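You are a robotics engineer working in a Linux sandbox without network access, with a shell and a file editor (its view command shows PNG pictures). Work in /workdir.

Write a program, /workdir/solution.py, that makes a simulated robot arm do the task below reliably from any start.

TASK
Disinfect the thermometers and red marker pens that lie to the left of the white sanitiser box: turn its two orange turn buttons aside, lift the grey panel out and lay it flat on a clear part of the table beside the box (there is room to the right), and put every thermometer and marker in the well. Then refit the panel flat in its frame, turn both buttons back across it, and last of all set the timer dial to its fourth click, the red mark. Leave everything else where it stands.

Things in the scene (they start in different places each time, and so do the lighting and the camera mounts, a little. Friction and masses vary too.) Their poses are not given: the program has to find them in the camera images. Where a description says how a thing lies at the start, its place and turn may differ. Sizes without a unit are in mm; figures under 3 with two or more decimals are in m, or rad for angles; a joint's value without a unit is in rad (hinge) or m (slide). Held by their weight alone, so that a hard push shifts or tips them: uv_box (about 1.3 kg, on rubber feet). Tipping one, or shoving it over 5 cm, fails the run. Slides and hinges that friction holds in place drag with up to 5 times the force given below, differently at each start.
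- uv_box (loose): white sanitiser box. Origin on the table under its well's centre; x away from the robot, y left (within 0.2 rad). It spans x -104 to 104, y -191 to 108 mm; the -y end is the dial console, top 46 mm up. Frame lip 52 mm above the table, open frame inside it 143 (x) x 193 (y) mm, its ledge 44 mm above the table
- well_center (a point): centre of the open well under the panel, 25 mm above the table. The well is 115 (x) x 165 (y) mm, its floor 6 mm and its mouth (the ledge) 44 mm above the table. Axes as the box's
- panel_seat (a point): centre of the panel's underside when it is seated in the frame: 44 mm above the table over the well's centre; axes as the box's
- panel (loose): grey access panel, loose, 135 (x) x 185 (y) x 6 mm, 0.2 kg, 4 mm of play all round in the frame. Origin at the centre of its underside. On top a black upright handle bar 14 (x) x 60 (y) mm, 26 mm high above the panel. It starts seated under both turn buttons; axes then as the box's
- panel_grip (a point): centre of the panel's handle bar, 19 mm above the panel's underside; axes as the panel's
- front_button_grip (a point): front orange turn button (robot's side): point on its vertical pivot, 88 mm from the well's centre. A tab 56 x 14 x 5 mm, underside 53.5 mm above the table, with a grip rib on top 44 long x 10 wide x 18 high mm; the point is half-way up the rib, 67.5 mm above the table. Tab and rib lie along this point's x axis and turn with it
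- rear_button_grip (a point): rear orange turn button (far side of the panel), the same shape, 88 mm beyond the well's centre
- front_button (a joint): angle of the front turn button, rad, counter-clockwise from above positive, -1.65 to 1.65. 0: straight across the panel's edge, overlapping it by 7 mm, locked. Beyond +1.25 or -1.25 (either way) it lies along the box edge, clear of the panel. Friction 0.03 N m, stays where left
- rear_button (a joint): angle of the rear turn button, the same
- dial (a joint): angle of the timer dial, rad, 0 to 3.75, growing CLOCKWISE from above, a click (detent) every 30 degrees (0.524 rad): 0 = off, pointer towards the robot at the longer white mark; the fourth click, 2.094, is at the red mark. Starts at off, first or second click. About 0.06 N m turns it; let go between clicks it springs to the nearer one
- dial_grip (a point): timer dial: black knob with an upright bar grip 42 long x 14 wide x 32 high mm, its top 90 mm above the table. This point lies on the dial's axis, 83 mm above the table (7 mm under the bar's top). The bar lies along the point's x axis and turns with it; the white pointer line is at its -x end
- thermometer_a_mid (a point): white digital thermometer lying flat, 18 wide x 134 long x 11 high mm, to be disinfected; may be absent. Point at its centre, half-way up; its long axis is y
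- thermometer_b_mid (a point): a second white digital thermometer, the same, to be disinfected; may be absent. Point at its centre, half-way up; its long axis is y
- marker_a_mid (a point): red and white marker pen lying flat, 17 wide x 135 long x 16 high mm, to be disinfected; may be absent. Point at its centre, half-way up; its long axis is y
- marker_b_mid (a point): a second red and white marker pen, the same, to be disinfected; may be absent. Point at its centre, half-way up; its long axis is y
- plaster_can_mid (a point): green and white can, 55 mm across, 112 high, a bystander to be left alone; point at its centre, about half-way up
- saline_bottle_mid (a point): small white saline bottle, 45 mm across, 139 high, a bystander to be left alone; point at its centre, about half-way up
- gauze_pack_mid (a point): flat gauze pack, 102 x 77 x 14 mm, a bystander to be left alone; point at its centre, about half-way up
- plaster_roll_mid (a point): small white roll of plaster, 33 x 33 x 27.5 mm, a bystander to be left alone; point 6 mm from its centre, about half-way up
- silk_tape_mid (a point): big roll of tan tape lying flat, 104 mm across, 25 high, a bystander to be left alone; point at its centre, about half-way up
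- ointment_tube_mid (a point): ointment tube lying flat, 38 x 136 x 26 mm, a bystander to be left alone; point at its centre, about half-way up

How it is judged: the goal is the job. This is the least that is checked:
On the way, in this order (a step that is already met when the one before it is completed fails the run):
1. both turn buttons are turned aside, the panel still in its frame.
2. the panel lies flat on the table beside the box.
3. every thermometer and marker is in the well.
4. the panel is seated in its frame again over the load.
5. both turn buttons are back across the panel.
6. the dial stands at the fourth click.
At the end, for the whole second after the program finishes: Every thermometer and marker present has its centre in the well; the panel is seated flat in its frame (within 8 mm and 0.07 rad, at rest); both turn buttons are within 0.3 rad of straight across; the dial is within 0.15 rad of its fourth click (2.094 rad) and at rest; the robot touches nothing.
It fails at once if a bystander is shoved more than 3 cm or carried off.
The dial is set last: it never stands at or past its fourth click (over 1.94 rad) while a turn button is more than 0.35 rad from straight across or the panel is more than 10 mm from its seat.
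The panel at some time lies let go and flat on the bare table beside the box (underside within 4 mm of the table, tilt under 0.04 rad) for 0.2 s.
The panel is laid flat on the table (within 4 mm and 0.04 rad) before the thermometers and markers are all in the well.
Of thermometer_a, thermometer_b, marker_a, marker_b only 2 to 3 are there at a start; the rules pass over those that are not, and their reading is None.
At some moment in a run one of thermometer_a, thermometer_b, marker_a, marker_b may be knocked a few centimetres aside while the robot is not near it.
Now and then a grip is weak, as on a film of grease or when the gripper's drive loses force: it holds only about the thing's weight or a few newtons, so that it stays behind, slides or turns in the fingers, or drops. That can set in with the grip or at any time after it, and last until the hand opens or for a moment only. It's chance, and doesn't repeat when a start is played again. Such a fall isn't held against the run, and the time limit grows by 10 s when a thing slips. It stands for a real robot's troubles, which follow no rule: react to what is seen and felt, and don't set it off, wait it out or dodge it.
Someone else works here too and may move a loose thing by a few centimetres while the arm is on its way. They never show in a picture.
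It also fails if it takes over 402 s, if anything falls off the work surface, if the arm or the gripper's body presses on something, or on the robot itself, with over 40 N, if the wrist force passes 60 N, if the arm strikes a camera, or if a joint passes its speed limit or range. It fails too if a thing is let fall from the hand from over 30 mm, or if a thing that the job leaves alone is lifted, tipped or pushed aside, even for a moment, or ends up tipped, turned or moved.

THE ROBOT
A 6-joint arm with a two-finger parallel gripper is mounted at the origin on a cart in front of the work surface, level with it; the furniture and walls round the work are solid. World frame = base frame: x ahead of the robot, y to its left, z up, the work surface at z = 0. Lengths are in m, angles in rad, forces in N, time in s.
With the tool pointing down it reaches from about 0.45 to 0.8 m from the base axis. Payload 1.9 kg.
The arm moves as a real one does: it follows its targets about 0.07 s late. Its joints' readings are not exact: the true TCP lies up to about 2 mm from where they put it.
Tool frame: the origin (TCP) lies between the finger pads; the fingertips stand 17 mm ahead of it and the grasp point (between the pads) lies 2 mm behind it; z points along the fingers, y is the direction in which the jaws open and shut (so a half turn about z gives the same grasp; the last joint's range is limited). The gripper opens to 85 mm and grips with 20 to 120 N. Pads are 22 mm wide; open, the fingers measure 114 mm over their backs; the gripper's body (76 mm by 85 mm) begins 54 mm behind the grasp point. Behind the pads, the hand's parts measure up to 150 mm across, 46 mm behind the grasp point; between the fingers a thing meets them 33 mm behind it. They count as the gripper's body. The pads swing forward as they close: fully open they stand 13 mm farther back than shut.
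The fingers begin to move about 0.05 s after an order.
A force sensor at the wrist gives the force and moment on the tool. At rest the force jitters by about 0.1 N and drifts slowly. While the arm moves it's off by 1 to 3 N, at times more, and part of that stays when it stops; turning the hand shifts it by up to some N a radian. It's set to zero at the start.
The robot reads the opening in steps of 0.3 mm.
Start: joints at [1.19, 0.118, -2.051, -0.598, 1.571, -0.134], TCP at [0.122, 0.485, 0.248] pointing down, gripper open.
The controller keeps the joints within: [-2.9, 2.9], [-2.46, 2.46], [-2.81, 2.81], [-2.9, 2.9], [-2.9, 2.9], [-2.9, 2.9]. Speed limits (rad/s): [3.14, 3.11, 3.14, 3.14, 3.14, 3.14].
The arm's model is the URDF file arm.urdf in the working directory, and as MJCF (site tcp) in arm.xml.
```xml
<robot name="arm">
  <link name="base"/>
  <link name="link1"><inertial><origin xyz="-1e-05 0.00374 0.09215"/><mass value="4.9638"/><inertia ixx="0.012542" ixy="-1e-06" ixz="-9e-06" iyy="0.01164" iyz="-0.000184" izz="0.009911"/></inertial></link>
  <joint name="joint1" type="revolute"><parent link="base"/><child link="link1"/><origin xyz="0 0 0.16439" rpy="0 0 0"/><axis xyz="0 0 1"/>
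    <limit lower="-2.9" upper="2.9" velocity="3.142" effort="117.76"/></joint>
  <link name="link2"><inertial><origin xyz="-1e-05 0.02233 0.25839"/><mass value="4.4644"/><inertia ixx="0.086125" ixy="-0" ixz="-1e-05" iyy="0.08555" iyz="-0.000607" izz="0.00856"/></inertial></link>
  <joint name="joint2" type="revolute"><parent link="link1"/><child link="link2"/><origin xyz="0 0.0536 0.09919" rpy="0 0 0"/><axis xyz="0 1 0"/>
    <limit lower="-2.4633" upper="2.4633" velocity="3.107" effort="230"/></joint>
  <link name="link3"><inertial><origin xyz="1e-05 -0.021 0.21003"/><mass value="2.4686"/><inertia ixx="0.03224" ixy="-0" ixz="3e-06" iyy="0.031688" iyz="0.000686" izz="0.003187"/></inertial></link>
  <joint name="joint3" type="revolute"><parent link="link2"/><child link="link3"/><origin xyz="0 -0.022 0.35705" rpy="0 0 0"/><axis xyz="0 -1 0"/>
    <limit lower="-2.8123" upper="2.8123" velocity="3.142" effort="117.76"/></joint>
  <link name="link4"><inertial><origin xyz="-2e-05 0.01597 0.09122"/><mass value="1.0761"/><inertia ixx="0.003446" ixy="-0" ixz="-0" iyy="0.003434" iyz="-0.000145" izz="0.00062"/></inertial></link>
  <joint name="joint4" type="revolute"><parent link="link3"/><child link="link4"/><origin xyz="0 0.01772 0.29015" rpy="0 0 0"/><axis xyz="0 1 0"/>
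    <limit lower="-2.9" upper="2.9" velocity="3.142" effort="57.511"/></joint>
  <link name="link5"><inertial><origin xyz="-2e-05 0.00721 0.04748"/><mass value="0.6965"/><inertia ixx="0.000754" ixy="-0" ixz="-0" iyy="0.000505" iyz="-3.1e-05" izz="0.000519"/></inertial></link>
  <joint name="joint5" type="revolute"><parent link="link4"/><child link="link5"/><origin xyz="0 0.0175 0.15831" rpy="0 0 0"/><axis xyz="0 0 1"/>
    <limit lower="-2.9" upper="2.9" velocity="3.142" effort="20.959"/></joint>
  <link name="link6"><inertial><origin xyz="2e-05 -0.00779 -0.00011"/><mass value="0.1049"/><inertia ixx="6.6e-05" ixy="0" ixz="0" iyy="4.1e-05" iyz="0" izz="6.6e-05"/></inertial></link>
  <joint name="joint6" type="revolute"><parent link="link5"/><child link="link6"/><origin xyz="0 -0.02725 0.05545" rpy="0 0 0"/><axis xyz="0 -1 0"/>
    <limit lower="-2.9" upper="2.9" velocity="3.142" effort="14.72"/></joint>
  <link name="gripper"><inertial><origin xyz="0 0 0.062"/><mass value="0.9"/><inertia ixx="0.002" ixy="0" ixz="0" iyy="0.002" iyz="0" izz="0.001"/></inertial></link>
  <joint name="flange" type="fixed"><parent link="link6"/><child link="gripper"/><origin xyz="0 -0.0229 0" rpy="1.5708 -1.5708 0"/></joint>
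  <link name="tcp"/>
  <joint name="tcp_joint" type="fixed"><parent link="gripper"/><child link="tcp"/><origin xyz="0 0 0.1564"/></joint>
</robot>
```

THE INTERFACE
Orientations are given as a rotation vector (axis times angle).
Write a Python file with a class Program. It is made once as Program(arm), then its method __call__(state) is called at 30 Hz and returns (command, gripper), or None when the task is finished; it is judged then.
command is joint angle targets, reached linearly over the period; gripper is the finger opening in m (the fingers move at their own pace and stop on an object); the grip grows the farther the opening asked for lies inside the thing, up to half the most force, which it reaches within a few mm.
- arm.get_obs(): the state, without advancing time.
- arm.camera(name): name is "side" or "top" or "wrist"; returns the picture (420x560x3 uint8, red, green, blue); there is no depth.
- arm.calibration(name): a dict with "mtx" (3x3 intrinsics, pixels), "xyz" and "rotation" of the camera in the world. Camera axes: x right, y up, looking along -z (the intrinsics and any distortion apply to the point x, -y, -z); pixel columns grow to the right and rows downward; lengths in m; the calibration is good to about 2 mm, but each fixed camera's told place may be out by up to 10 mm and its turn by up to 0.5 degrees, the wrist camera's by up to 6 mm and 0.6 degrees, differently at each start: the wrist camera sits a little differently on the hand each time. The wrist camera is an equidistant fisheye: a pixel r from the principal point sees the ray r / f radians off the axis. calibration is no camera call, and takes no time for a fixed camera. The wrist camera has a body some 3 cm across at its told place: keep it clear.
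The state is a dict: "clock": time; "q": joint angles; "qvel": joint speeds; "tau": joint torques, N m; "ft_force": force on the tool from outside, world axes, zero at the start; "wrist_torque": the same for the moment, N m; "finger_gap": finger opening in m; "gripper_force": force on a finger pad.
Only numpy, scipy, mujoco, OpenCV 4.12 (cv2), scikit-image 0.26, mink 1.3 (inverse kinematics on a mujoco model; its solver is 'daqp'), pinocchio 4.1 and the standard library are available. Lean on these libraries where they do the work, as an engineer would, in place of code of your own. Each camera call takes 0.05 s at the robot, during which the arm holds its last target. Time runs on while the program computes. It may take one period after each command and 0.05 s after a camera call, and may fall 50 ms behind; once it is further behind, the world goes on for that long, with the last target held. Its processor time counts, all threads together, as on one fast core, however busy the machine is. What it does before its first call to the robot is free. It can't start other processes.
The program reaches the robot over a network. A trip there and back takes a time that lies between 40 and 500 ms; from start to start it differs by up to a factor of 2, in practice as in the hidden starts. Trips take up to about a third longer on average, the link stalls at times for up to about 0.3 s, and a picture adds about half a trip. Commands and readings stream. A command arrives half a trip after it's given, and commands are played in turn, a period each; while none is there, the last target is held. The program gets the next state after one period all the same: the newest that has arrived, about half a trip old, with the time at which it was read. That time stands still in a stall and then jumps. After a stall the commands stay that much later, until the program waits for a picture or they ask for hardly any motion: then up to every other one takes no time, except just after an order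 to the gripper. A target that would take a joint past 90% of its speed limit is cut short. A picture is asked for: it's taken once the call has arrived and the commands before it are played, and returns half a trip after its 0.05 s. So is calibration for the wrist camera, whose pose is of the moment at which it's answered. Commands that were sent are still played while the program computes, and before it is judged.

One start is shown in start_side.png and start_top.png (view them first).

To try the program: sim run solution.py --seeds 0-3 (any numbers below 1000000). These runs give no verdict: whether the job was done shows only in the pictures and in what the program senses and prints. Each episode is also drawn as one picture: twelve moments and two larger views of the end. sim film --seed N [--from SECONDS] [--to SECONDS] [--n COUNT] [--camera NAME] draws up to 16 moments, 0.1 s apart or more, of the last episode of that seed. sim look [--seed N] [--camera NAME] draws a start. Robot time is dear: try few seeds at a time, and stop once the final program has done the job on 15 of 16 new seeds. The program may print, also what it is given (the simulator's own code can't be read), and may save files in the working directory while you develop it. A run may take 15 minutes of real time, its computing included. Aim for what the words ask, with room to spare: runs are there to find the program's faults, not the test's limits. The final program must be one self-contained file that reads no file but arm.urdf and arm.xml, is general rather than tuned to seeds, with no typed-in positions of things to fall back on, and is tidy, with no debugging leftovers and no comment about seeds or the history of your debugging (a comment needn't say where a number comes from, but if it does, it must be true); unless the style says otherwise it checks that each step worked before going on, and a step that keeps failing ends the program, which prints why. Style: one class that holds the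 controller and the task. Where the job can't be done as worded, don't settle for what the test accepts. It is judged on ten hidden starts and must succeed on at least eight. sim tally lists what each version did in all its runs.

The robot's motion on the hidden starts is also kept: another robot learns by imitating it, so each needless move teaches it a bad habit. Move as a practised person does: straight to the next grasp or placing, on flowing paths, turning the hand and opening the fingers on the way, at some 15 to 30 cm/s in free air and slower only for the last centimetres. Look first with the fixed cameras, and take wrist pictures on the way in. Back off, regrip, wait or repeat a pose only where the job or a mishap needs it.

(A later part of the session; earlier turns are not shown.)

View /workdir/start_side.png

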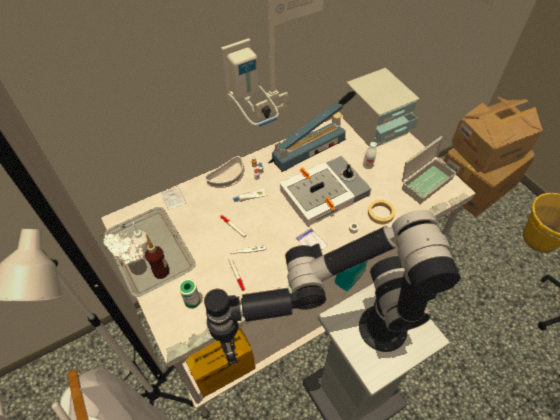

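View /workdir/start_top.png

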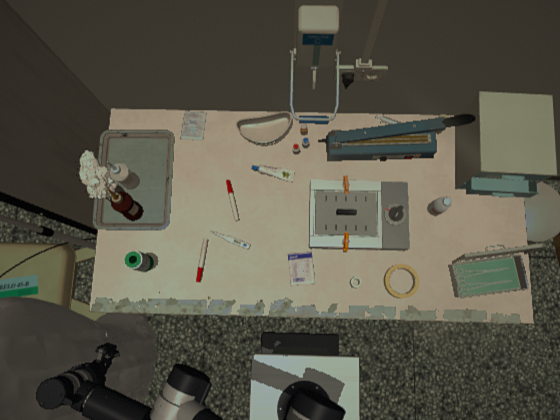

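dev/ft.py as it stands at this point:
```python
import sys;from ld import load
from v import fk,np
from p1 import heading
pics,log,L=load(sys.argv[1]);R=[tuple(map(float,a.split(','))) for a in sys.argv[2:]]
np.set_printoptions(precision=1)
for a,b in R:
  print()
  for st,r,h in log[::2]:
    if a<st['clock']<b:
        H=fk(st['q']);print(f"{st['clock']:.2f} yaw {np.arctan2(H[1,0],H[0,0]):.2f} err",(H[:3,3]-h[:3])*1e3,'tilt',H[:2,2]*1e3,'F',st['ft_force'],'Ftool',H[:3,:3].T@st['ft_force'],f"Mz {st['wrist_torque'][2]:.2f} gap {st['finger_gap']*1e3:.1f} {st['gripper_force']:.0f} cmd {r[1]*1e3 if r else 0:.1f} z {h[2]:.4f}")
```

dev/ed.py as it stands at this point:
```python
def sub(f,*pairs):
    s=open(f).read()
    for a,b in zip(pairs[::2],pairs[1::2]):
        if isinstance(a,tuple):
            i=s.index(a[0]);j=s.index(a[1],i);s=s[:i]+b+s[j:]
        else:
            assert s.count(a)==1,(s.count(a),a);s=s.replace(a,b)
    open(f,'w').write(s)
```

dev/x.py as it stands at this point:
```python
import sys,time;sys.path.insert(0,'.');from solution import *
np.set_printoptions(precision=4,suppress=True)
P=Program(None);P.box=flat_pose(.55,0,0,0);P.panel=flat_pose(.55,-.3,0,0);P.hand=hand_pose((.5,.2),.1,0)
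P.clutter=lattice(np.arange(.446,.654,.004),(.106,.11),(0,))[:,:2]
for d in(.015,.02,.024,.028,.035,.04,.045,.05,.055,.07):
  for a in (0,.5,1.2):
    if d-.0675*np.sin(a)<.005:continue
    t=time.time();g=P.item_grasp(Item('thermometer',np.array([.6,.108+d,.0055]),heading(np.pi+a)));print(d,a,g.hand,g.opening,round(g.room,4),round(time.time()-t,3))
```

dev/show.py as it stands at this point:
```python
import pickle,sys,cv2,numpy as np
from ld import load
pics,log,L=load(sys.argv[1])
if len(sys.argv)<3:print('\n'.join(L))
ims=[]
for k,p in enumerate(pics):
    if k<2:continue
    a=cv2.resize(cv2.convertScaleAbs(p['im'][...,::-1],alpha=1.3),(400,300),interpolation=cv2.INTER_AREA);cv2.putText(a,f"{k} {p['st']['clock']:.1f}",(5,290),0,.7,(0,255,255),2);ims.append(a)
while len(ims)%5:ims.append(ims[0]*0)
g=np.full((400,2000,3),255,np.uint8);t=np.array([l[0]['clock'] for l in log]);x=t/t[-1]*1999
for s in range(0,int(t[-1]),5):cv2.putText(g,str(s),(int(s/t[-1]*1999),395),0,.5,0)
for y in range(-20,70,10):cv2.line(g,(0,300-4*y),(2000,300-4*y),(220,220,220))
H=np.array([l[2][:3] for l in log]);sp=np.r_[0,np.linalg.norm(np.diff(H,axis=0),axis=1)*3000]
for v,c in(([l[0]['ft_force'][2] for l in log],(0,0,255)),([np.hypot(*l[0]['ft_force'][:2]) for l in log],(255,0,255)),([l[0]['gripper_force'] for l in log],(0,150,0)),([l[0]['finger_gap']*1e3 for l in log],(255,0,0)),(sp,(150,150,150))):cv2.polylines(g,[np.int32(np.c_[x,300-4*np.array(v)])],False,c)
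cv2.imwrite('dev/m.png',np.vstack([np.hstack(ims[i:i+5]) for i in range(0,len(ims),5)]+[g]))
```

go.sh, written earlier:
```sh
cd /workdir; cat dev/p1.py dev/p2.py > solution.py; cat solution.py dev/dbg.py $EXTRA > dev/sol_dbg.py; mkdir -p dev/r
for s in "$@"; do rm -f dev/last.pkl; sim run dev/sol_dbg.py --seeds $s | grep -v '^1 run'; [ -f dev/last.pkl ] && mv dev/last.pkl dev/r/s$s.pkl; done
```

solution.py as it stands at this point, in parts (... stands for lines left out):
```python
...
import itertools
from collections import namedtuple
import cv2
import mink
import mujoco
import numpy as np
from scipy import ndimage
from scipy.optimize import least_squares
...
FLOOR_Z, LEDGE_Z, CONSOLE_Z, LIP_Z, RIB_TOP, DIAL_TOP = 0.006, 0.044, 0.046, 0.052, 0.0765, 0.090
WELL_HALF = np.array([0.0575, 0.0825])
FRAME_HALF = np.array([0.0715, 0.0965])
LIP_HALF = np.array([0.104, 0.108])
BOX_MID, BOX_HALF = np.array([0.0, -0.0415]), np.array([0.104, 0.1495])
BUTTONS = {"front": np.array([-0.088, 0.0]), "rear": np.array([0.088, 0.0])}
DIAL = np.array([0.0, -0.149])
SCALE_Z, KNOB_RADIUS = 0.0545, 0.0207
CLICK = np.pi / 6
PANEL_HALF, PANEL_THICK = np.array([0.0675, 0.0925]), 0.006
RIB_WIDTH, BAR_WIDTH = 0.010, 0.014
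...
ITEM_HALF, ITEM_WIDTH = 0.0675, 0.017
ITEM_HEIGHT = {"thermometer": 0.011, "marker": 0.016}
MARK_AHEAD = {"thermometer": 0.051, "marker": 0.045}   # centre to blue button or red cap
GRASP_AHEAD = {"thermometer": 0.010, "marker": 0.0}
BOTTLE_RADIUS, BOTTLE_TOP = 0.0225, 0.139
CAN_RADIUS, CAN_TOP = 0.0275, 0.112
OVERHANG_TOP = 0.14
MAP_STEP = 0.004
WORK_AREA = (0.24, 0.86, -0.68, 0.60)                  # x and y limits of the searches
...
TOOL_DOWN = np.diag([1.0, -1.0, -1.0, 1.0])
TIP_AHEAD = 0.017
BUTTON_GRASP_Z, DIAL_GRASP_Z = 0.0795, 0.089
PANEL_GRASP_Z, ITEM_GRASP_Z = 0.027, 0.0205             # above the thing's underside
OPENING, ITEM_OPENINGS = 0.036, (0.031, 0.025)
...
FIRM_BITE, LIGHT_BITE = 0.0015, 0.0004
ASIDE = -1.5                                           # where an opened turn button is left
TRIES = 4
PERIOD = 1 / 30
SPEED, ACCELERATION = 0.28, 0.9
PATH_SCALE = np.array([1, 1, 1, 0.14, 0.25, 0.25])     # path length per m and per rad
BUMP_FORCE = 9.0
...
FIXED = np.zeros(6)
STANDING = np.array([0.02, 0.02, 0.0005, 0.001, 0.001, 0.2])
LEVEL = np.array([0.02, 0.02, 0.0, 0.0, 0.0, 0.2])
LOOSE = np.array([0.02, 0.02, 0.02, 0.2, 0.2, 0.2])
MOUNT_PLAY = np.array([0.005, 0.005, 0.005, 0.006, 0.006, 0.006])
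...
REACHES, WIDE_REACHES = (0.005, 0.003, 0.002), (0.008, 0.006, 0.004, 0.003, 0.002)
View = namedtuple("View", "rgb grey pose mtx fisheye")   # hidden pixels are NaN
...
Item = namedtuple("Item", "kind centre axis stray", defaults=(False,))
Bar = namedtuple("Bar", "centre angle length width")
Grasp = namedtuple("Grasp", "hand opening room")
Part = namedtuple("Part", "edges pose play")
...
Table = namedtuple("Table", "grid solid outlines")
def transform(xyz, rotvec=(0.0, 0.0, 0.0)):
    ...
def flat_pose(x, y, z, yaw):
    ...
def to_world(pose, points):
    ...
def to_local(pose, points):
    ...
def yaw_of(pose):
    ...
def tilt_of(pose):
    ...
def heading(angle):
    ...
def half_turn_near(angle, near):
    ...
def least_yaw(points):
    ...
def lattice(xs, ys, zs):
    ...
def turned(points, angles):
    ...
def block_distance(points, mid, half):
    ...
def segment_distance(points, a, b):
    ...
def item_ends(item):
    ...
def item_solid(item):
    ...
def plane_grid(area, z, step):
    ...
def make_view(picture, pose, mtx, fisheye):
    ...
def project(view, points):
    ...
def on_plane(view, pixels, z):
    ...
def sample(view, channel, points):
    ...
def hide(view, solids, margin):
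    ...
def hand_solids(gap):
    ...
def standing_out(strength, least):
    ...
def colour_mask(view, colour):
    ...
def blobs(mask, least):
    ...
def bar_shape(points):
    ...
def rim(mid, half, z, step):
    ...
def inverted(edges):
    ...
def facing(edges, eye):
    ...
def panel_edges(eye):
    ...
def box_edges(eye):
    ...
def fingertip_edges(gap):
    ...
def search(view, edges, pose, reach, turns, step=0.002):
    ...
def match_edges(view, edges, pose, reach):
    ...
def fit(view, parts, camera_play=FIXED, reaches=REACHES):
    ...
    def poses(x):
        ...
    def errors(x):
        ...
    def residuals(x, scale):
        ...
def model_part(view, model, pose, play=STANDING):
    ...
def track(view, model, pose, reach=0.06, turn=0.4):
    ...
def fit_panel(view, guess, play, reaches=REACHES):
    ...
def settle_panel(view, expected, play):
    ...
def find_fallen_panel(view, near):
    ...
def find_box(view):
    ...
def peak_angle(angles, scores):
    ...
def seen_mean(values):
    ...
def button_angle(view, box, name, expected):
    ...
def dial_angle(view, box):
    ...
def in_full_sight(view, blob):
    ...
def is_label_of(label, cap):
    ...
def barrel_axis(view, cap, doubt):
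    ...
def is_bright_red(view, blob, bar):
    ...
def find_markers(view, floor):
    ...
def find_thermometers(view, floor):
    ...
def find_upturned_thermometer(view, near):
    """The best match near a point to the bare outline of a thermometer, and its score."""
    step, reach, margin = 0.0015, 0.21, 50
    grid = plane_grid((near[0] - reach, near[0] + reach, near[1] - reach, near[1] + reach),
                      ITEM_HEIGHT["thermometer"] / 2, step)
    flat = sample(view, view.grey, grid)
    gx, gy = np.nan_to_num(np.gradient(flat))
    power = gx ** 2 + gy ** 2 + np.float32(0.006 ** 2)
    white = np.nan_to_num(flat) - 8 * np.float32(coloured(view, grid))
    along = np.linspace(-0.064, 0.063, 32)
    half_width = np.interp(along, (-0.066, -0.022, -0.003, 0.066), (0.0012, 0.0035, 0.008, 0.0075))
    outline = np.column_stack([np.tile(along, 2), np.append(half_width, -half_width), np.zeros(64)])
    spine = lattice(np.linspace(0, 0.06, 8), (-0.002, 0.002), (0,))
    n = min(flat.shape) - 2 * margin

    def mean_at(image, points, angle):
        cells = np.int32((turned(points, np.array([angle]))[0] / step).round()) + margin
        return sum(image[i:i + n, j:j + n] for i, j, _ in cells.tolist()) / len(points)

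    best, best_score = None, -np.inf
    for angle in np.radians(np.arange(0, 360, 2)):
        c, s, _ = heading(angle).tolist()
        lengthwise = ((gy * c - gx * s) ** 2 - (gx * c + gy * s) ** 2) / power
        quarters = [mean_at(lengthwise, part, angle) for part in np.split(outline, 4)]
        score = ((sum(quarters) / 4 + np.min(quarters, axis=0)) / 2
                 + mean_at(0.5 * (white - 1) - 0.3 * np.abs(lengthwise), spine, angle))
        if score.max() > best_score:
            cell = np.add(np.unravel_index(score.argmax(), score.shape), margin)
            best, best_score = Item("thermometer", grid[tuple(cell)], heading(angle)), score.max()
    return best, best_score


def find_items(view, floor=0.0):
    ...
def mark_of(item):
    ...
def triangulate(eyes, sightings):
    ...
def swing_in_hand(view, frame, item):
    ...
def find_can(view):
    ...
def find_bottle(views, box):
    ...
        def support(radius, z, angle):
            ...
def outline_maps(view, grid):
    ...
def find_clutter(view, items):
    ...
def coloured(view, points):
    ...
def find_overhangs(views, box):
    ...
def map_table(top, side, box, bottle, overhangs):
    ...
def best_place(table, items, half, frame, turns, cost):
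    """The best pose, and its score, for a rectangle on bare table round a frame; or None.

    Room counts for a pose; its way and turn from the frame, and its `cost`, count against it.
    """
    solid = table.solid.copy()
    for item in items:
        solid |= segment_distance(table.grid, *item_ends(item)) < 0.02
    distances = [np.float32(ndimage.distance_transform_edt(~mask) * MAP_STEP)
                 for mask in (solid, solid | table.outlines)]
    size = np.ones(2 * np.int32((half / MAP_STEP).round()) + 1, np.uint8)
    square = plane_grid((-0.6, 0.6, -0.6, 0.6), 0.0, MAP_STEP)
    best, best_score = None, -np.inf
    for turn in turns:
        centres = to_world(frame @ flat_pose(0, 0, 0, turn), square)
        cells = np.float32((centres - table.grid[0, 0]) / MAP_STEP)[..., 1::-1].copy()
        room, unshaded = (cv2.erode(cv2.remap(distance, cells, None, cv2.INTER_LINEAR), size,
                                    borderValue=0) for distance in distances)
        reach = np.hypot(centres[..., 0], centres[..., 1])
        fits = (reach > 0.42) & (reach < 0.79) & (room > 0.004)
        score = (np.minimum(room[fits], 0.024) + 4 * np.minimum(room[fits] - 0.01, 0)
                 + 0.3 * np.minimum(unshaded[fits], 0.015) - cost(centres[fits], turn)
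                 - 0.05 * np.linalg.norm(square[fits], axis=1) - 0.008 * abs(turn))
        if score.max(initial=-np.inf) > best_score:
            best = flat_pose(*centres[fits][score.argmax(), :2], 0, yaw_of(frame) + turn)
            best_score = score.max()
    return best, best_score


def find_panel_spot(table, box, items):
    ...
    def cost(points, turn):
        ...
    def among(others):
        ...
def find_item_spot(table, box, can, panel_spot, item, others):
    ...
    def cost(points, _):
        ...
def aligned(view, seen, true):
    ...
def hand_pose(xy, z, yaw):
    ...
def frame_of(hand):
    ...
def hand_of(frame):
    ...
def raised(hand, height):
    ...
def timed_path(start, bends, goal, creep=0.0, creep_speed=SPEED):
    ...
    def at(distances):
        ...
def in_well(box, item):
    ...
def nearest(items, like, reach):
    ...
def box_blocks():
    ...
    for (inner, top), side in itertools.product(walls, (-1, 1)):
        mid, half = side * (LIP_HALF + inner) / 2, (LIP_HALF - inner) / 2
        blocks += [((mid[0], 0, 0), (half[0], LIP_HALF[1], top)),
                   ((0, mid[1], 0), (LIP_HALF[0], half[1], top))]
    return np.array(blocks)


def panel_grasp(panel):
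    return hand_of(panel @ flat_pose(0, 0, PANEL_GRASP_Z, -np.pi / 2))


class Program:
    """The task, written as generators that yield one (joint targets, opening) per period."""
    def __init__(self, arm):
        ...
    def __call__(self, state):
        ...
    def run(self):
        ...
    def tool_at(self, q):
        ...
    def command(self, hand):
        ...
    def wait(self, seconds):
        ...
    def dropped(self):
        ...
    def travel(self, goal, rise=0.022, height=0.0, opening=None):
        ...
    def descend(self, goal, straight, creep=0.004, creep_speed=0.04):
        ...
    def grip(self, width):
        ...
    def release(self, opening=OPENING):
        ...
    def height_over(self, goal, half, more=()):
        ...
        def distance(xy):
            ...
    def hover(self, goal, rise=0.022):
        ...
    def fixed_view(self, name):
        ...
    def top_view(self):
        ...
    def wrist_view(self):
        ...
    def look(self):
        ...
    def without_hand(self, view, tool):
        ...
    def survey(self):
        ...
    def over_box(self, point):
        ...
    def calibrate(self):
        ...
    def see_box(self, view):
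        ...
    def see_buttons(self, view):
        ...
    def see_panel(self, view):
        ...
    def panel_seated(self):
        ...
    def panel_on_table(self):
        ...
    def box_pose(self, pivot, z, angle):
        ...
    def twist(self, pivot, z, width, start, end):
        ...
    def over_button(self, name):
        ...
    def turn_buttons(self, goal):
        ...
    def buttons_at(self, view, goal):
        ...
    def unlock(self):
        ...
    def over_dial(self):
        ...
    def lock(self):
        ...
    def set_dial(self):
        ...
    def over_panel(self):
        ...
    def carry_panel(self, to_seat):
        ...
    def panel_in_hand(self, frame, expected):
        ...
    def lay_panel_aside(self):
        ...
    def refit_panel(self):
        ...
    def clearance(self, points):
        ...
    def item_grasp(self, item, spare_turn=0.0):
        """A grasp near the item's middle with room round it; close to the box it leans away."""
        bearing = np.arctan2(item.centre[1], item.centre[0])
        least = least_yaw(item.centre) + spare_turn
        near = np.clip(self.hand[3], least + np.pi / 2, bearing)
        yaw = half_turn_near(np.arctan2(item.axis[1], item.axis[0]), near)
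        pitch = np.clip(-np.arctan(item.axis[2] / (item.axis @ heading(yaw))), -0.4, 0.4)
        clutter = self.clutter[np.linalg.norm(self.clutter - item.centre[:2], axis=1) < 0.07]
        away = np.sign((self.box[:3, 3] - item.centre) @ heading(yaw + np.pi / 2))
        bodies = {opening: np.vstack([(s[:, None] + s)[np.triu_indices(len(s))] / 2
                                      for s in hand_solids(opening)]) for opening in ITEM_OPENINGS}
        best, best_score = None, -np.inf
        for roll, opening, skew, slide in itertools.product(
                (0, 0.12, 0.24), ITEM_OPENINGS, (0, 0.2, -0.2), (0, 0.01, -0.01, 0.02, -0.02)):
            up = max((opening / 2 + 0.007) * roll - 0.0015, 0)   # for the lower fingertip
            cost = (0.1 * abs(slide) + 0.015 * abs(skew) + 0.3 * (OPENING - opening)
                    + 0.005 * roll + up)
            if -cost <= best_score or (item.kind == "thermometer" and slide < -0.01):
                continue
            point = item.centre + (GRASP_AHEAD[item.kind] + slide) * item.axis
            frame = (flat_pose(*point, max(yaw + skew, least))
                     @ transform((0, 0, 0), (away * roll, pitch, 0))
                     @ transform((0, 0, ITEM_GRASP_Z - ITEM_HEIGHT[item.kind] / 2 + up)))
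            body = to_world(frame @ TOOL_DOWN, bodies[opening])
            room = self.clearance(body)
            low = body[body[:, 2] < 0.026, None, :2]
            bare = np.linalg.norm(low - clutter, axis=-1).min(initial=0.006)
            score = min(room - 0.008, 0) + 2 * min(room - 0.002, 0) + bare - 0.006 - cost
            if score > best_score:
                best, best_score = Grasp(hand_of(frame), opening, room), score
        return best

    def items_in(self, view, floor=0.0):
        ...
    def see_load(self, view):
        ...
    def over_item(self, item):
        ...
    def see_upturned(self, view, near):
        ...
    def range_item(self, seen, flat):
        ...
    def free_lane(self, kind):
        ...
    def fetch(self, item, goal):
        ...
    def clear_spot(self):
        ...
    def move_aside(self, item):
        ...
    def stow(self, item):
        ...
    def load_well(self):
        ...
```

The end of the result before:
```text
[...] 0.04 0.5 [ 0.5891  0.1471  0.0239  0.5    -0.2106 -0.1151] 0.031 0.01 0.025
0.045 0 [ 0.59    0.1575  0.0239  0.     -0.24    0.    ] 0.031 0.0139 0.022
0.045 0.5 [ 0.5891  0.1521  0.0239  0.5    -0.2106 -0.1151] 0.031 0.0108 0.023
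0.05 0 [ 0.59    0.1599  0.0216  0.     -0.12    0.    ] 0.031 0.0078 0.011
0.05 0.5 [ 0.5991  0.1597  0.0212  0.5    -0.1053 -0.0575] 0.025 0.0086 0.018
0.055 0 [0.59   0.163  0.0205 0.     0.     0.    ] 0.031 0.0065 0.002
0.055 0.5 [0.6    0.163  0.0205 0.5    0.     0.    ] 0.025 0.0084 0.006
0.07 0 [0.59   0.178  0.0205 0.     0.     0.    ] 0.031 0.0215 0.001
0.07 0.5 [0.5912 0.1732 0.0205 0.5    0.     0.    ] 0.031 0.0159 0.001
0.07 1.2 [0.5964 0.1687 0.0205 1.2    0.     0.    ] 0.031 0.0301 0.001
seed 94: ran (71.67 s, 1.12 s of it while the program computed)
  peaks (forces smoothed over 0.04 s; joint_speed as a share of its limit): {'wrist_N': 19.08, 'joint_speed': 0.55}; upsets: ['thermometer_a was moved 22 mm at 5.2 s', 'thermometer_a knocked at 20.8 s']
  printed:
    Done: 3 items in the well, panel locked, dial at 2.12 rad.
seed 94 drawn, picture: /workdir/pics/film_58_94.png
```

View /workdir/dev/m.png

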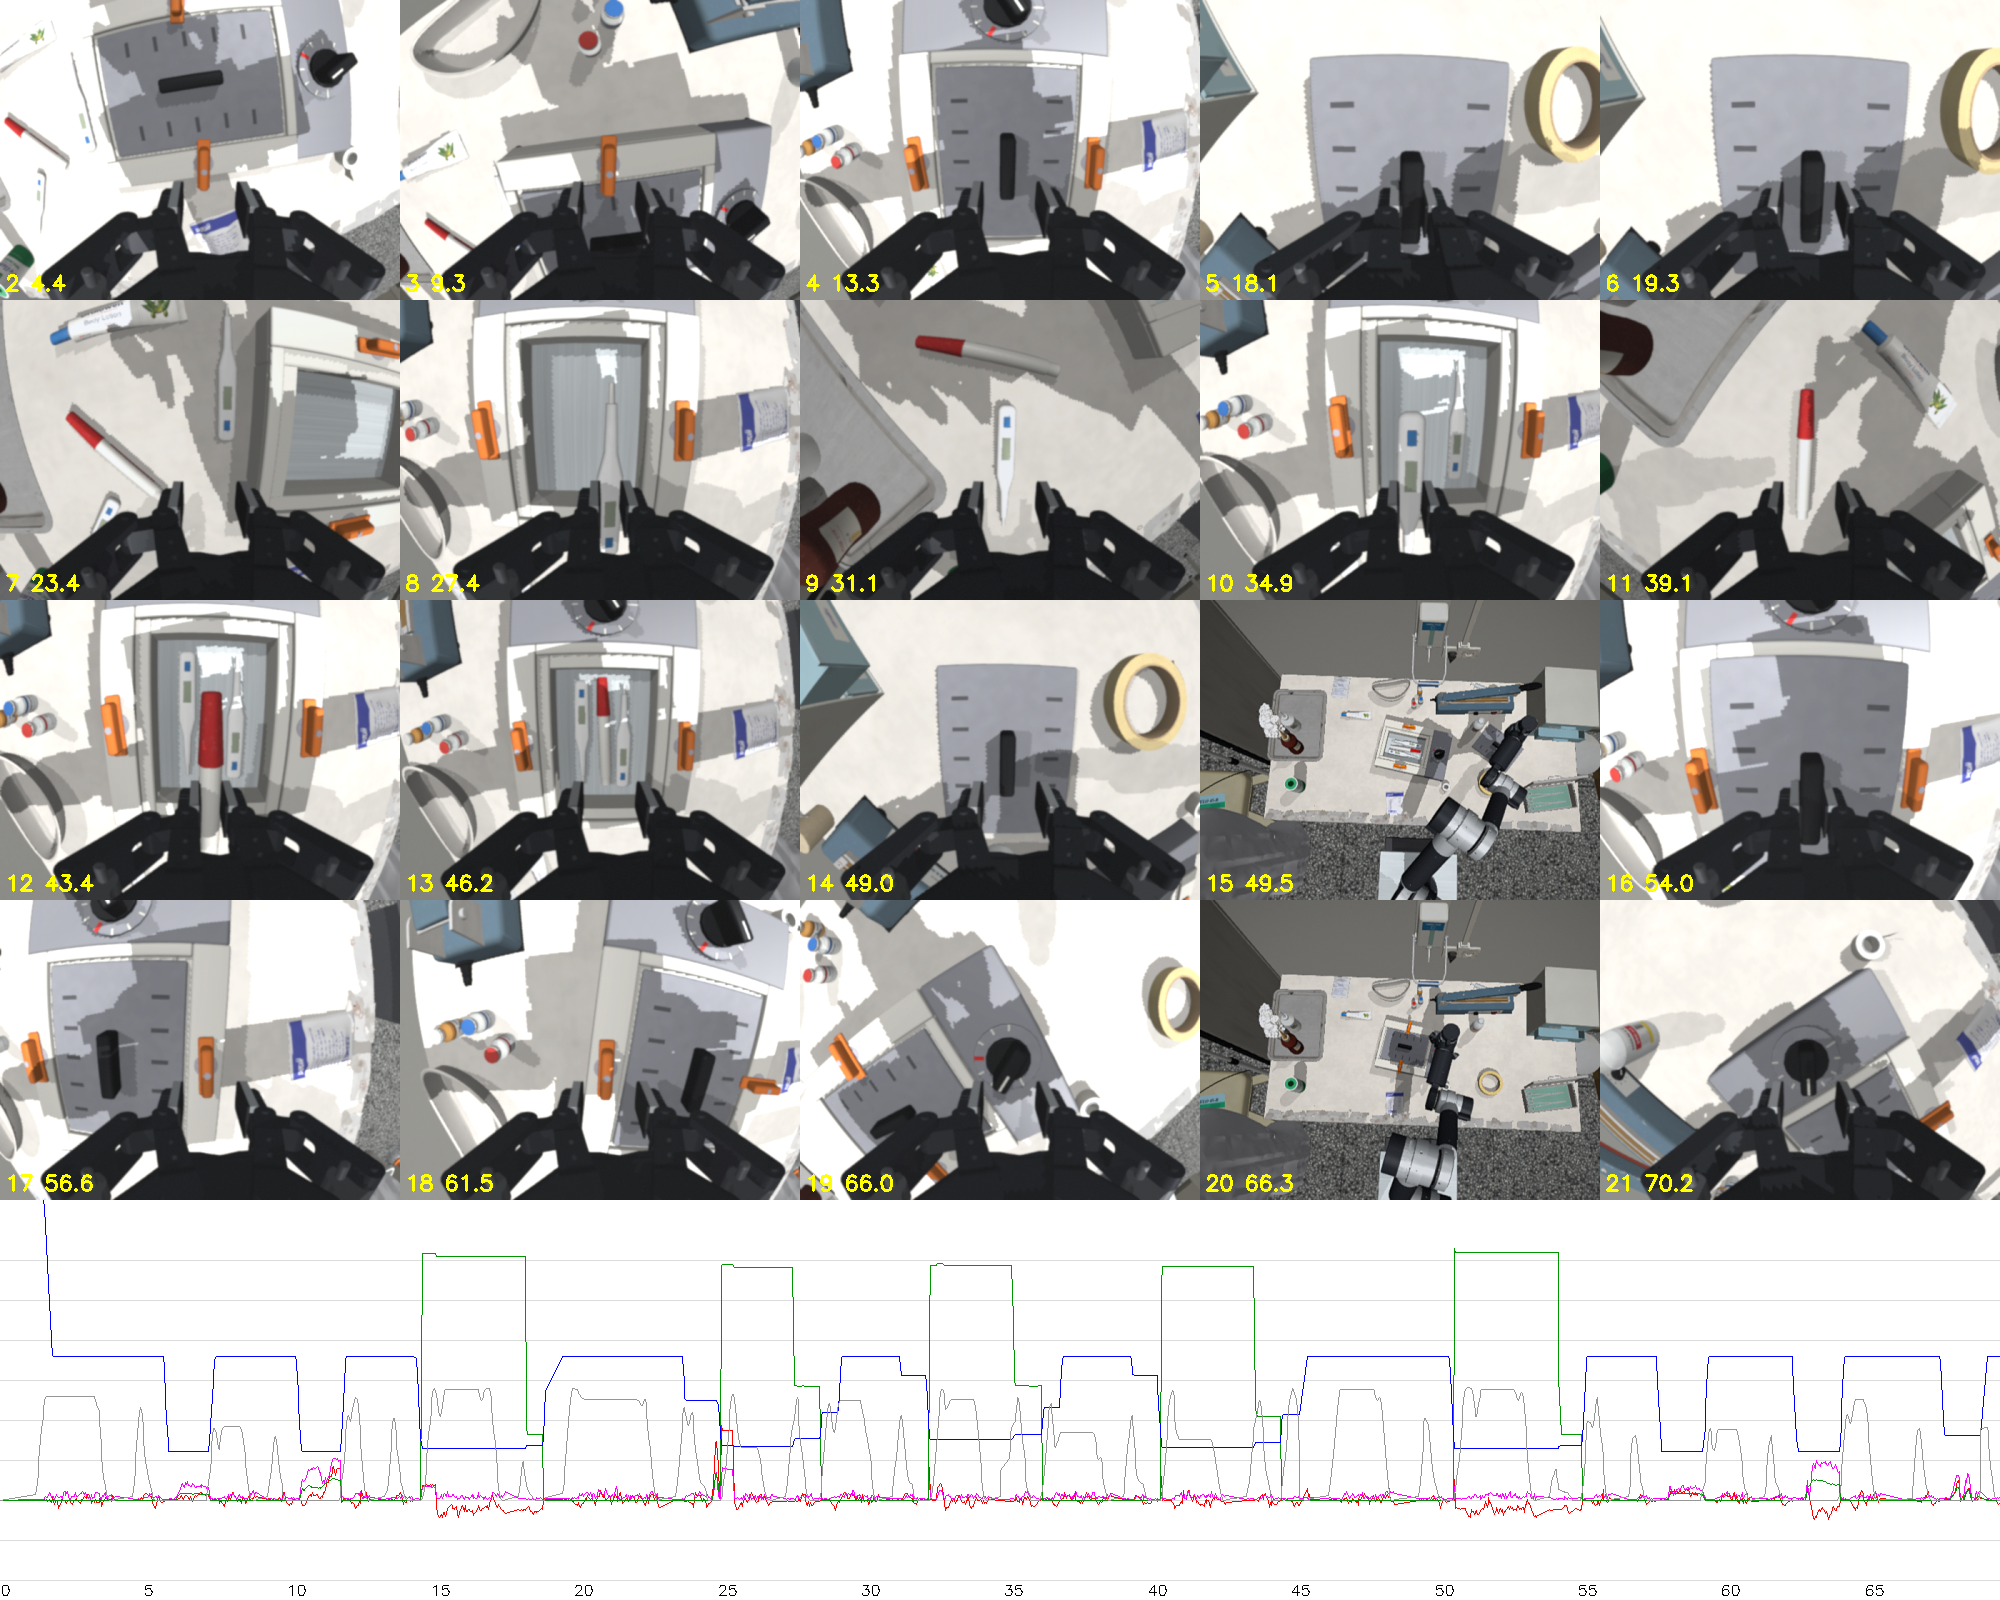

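```bash
cd /workdir && python3 dev/ft.py 94 24.6,25.9
```

```text

24.65 yaw -0.17 err [-0.5  3.9 14.9] tilt [ -24.8 -115.9] F [-0.2 -0.6 -1.9] Ftool [-0.1  0.4  1.9] Mz 0.00 gap 24.9 0 cmd 25.0 z 0.0213
24.72 yaw -0.17 err [-0.8  2.8  8.8] tilt [ -24.9 -116.8] F [ 0.  -0.6 -0.8] Ftool [0.1 0.5 0.9] Mz 0.00 gap 24.9 0 cmd 0.0 z 0.0212
24.79 yaw -0.17 err [-0.2  2.1  6.1] tilt [ -22.5 -116.8] F [ 0.4 -0.3 -0.3] Ftool [0.4 0.2 0.3] Mz 0.01 gap 24.9 0 cmd 0.0 z 0.0212
24.86 yaw -0.17 err [0.4 1.6 4.8] tilt [ -19.8 -116.5] F [ 0.5 -0.5  0.5] Ftool [ 0.6  0.4 -0.4] Mz -0.00 gap 24.9 0 cmd 0.0 z 0.0212
24.90 yaw -0.17 err [0.7 1.4 3.9] tilt [ -18.6 -116.5] F [-3.2  0.9  8.1] Ftool [-3.3  0.6 -8.1] Mz -0.18 gap 24.9 4 cmd 0.0 z 0.0212
24.93 yaw -0.17 err [1.  1.4 3.6] tilt [ -16.8 -116.2] F [-6.1  2.1 14.2] Ftool [ -6.4   0.7 -14.2] Mz -0.33 gap 24.9 6 cmd 0.0 z 0.0212
25.06 yaw -0.17 err [1.6 1.5 3.4] tilt [ -14.  -115.7] F [0.5 0.9 8.7] Ftool [ 0.4  0.  -8.8] Mz 0.03 gap 23.6 4 cmd 0.0 z 0.0212
25.11 yaw -0.17 err [1.5 1.1 2.9] tilt [ -14.8 -116.2] F [-0.4  0.3  3.6] Ftool [-0.4  0.2 -3.6] Mz 0.00 gap 16.6 7 cmd 0.0 z 0.0212
25.18 yaw -0.17 err [1.6 1.2 2.5] tilt [ -14.3 -116. ] F [-7.4  1.7 17.6] Ftool [ -7.5   1.7 -17.6] Mz -0.12 gap 13.7 59 cmd 0.0 z 0.0217
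25.23 yaw -0.17 err [1.6 1.2 0.2] tilt [ -14.3 -115.9] F [-7.5  2.1 17.4] Ftool [ -7.7   1.3 -17.4] Mz -0.12 gap 13.7 59 cmd 0.0 z 0.0240
25.32 yaw -0.17 err [ 1.6  1.2 -5.4] tilt [ -14.3 -115.9] F [-7.5  2.2 17.5] Ftool [ -7.6   1.2 -17.5] Mz -0.11 gap 13.7 59 cmd 0.0 z 0.0297
25.39 yaw -0.17 err [  1.6   1.2 -15. ] tilt [ -14.3 -115.9] F [-7.4  2.1 17.4] Ftool [ -7.5   1.2 -17.4] Mz -0.11 gap 13.7 59 cmd 0.0 z 0.0392
25.45 yaw -0.17 err [  1.6   1.2 -28.4] tilt [ -14.3 -115.9] F [-7.5  2.  17.5] Ftool [ -7.6   1.4 -17.5] Mz -0.13 gap 13.7 59 cmd 0.0 z 0.0527
25.52 yaw -0.17 err [  1.6   1.2 -44.9] tilt [ -14.3 -115.9] F [-7.3  2.2 17.5] Ftool [ -7.5   1.2 -17.5] Mz -0.12 gap 13.7 59 cmd 0.0 z 0.0692
25.58 yaw -0.17 err [  1.9   1.5 -62.5] tilt [ -14.3 -115.9] F [-3.4  2.6  9.7] Ftool [-3.7 -0.8 -9.8] Mz -0.03 gap 13.7 59 cmd 0.0 z 0.0868
25.65 yaw -0.17 err [  2.8   2.6 -77.3] tilt [ -15.8 -115.3] F [ 0.4 -0.2 -1.1] Ftool [ 0.4 -0.1  1.2] Mz 0.01 gap 13.4 58 cmd 0.0 z 0.1026
25.72 yaw -0.17 err [  4.4   5.7 -84.6] tilt [ -20.4 -107. ] F [-0.  -0.7 -2.5] Ftool [0.1 0.4 2.5] Mz -0.00 gap 13.4 58 cmd 0.0 z 0.1145
25.79 yaw -0.17 err [  8.6  10.6 -79.4] tilt [-19.4 -91.9] F [-0.1 -0.1 -1.7] Ftool [-0.1 -0.   1.7] Mz -0.00 gap 13.4 58 cmd 0.0 z 0.1219
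25.85 yaw -0.17 err [ 14.5  16.8 -68.5] tilt [-15.5 -76.9] F [-0.6  0.2 -0.6] Ftool [-0.6 -0.1  0.6] Mz 0.01 gap 13.4 58 cmd 0.0 z 0.1249
```

```bash
cd /workdir && cat > dev/e.py <<'E'
from ed import sub
sub('dev/p2.py',('        bodies = {opening','        best, best_score = None, -np.inf\n        for roll'),'        bodies = {opening: hand_points(opening) for opening in ITEM_OPENINGS}\n',
'roll - 0.0015, 0)','roll - 0.0022, 0)',
'def panel_grasp','''def hand_points(gap):
    """Points all over the hand in the tool frame, with the knuckles' lowest reach."""
    knuckle = lattice((-0.014, 0, 0.014), gap / 2 + np.linspace(0.015, 0.033, 5), (-0.022,))
    return np.vstack([knuckle, knuckle * (1, -1, 1)]
                     + [(s[:, None] + s)[np.triu_indices(len(s))] / 2 for s in hand_solids(gap)])


def panel_grasp''')
E
PYTHONPATH=dev python3 dev/e.py; cat dev/p1.py dev/p2.py > solution.py; python3 dev/x.py; bash dev/go.sh 94; python3 dev/ft.py 94 24.6,26.1;python3 dev/show.py 94 | sed -n '/pic7 /,/pic8 /p'
```

```text
0.015 0 [ 0.59    0.1272  0.0225  0.     -0.24    0.    ] 0.025 -0.0068 0.048
0.02 0 [ 0.59    0.1322  0.0225  0.     -0.24    0.    ] 0.025 -0.0018 0.047
0.024 0 [ 0.58    0.1362  0.0225  0.     -0.24    0.    ] 0.025 0.0005 0.046
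0.028 0 [ 0.59    0.1402  0.0225  0.     -0.24    0.    ] 0.025 0.0016 0.046
0.035 0 [ 0.59    0.1473  0.0232  0.     -0.24    0.    ] 0.031 0.0035 0.041
0.04 0 [ 0.59    0.1523  0.0232  0.     -0.24    0.    ] 0.031 0.0048 0.037
0.04 0.5 [ 0.5979  0.1518  0.0232  0.5    -0.2106 -0.1151] 0.031 0.0041 0.041
0.045 0 [ 0.59    0.1573  0.0232  0.     -0.24    0.    ] 0.031 0.0085 0.029
0.045 0.5 [ 0.598   0.1566  0.0225  0.5    -0.2106 -0.1151] 0.025 0.0082 0.036
0.05 0 [ 0.59    0.1598  0.0205  0.     -0.12    0.    ] 0.025 0.0093 0.015
0.05 0.5 [ 0.5991  0.1596  0.0205  0.5    -0.1053 -0.0575] 0.025 0.0075 0.025
0.055 0 [ 0.59    0.1649  0.0209  0.     -0.12    0.    ] 0.031 0.0113 0.003
0.055 0.5 [ 0.5991  0.1646  0.0209  0.5    -0.1053 -0.0575] 0.031 0.01 0.008
0.07 0 [0.59   0.178  0.0205 0.     0.     0.    ] 0.031 0.0215 0.001
0.07 0.5 [0.5912 0.1732 0.0205 0.5    0.     0.    ] 0.031 0.0159 0.001
0.07 1.2 [0.5964 0.1687 0.0205 1.2    0.     0.    ] 0.031 0.0301 0.001
seed 94: ran (72.32 s, 1.18 s of it while the program computed)
  peaks (forces smoothed over 0.04 s; joint_speed as a share of its limit): {'wrist_N': 13.53, 'joint_speed': 0.56}; upsets: ['thermometer_a was moved 22 mm at 5.2 s', 'thermometer_a knocked at 20.8 s']
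  printed:
    Done: 3 items in the well, panel locked, dial at 2.10 rad.
seed 94 drawn, picture: /workdir/pics/film_59_94.png

24.67 yaw -0.17 err [ 0.7  7.7 21.5] tilt [ -42.8 -232. ] F [-0.1 -1.3 -1.4] Ftool [0.1 0.9 1.7] Mz 0.00 gap 31.1 0 cmd 31.0 z 0.0238
24.74 yaw -0.17 err [-0.7  5.3 11.8] tilt [ -45.6 -233.2] F [-0.5 -0.5 -1. ] Ftool [-0.4  0.3  1.1] Mz 0.01 gap 31.1 0 cmd 31.0 z 0.0232
24.81 yaw -0.17 err [-0.7  3.8  7.4] tilt [ -44.7 -233.5] F [ 0.6 -0.4 -0.8] Ftool [0.7 0.  0.9] Mz 0.00 gap 31.1 0 cmd 0.0 z 0.0232
24.88 yaw -0.17 err [-0.   2.9  5.6] tilt [ -42.  -233.2] F [ 0.3 -0.5  0.3] Ftool [ 0.4  0.5 -0.2] Mz -0.00 gap 31.1 0 cmd 0.0 z 0.0232
24.90 yaw -0.17 err [0.2 2.6 5.2] tilt [ -41.  -233.1] F [ 0.2 -0.3  0.4] Ftool [ 0.3  0.3 -0.3] Mz -0.01 gap 31.1 0 cmd 0.0 z 0.0232
24.95 yaw -0.17 err [0.6 2.  4.1] tilt [ -39.6 -232.9] F [ 0.3 -0.1  0. ] Ftool [ 0.3  0.1 -0. ] Mz 0.00 gap 31.1 0 cmd 0.0 z 0.0232
25.07 yaw -0.17 err [0.2 0.6 0.8] tilt [ -40.6 -233.4] F [ 0.6 -0.5 -0.5] Ftool [0.6 0.3 0.6] Mz -0.01 gap 31.1 0 cmd 0.0 z 0.0232
25.12 yaw -0.17 err [0.  0.4 0.2] tilt [ -41.2 -233.7] F [ 0.  -0.2 -0.4] Ftool [0.1 0.1 0.4] Mz -0.01 gap 27.3 0 cmd 0.0 z 0.0232
25.18 yaw -0.17 err [0.1 0.3 0.2] tilt [ -41.1 -233.7] F [ 0.1 -0.3  0.1] Ftool [0.2 0.3 0. ] Mz 0.00 gap 19.0 0 cmd 0.0 z 0.0232
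25.25 yaw -0.17 err [0.3 0.3 0.3] tilt [ -40.3 -233.5] F [-2.5  0.6  4.4] Ftool [-2.6  0.9 -4.3] Mz -0.10 gap 13.4 54 cmd 0.0 z 0.0233
25.34 yaw -0.17 err [ 0.3  0.3 -0.7] tilt [ -40.2 -233.5] F [-1.9  0.7  4. ] Ftool [-2.   0.6 -4. ] Mz -0.07 gap 13.4 54 cmd 0.0 z 0.0243
25.41 yaw -0.17 err [ 0.3  0.3 -4.1] tilt [ -40.2 -233.5] F [-1.9  0.7  4.1] Ftool [-2.   0.6 -4.1] Mz -0.08 gap 13.4 54 cmd 0.0 z 0.0278
25.47 yaw -0.17 err [  0.3   0.3 -11. ] tilt [ -40.2 -233.5] F [-1.8  0.7  4.1] Ftool [-1.9  0.6 -4. ] Mz -0.07 gap 13.4 54 cmd 0.0 z 0.0346
25.53 yaw -0.17 err [  0.3   0.3 -21.3] tilt [ -40.2 -233.5] F [-1.8  0.7  4.2] Ftool [-1.9  0.6 -4.2] Mz -0.08 gap 13.4 54 cmd 0.0 z 0.0449
25.60 yaw -0.17 err [  0.3   0.3 -34.9] tilt [ -40.2 -233.5] F [-0.4  1.   4.7] Ftool [-0.6  0.2 -4.8] Mz -0.01 gap 13.4 55 cmd 0.0 z 0.0585
25.67 yaw -0.17 err [  0.2   0.2 -50.5] tilt [ -39.9 -233.3] F [1.3 2.9 3.9] Ftool [ 0.8 -2.1 -4.5] Mz 0.03 gap 13.4 55 cmd 0.0 z 0.0741
25.74 yaw -0.17 err [ -0.8  -0.6 -65.4] tilt [ -43. -228.] F [-0.1 -0.4 -1.9] Ftool [-0.  -0.1  2. ] Mz -0.00 gap 13.4 53 cmd 0.0 z 0.0900
25.81 yaw -0.17 err [ -0.6   1.1 -74.4] tilt [ -44.9 -210.5] F [-0.2  0.3 -1.8] Ftool [-0.2 -0.6  1.7] Mz 0.00 gap 13.4 53 cmd 0.0 z 0.1044
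25.87 yaw -0.17 err [  2.5   4.5 -75.8] tilt [ -40.9 -189.4] F [-1.   0.1 -1.6] Ftool [-1.  -0.3  1.5] Mz -0.01 gap 13.4 53 cmd 0.0 z 0.1152
25.92 yaw -0.17 err [  7.3   9.5 -72.2] tilt [ -35.7 -167.1] F [-0.4  0.5 -0.7] Ftool [-0.5 -0.5  0.7] Mz -0.00 gap 13.4 53 cmd 0.0 z 0.1221
25.98 yaw -0.17 err [ 13.3  15.9 -59. ] tilt [ -27.6 -131.9] F [ 0.3  1.  -0.5] Ftool [ 0.1 -1.1  0.4] Mz 0.01 gap 13.4 53 cmd 0.0 z 0.1249
26.07 yaw -0.18 err [ 20.1  22.4 -37.5] tilt [-14.5 -85.1] F [ 0.3  0.  -0.9] Ftool [ 0.3 -0.2  0.9] Mz 0.01 gap 13.4 53 cmd 0.0 z 0.1250
23.4 pic7 wrist hand [ 0.5787  0.2329  0.095  -0.1745] qerr 0.0030
      find_items ['t [0.6607 0.1997 0.0055] [-0.9848  0.1736]', 'm [0.596 0.324 0.008] [0.7939 0.608 ]']
27.5 pic8 wrist hand [ 0.5723  0.1147  0.125  -1.7603] qerr 0.0013
```

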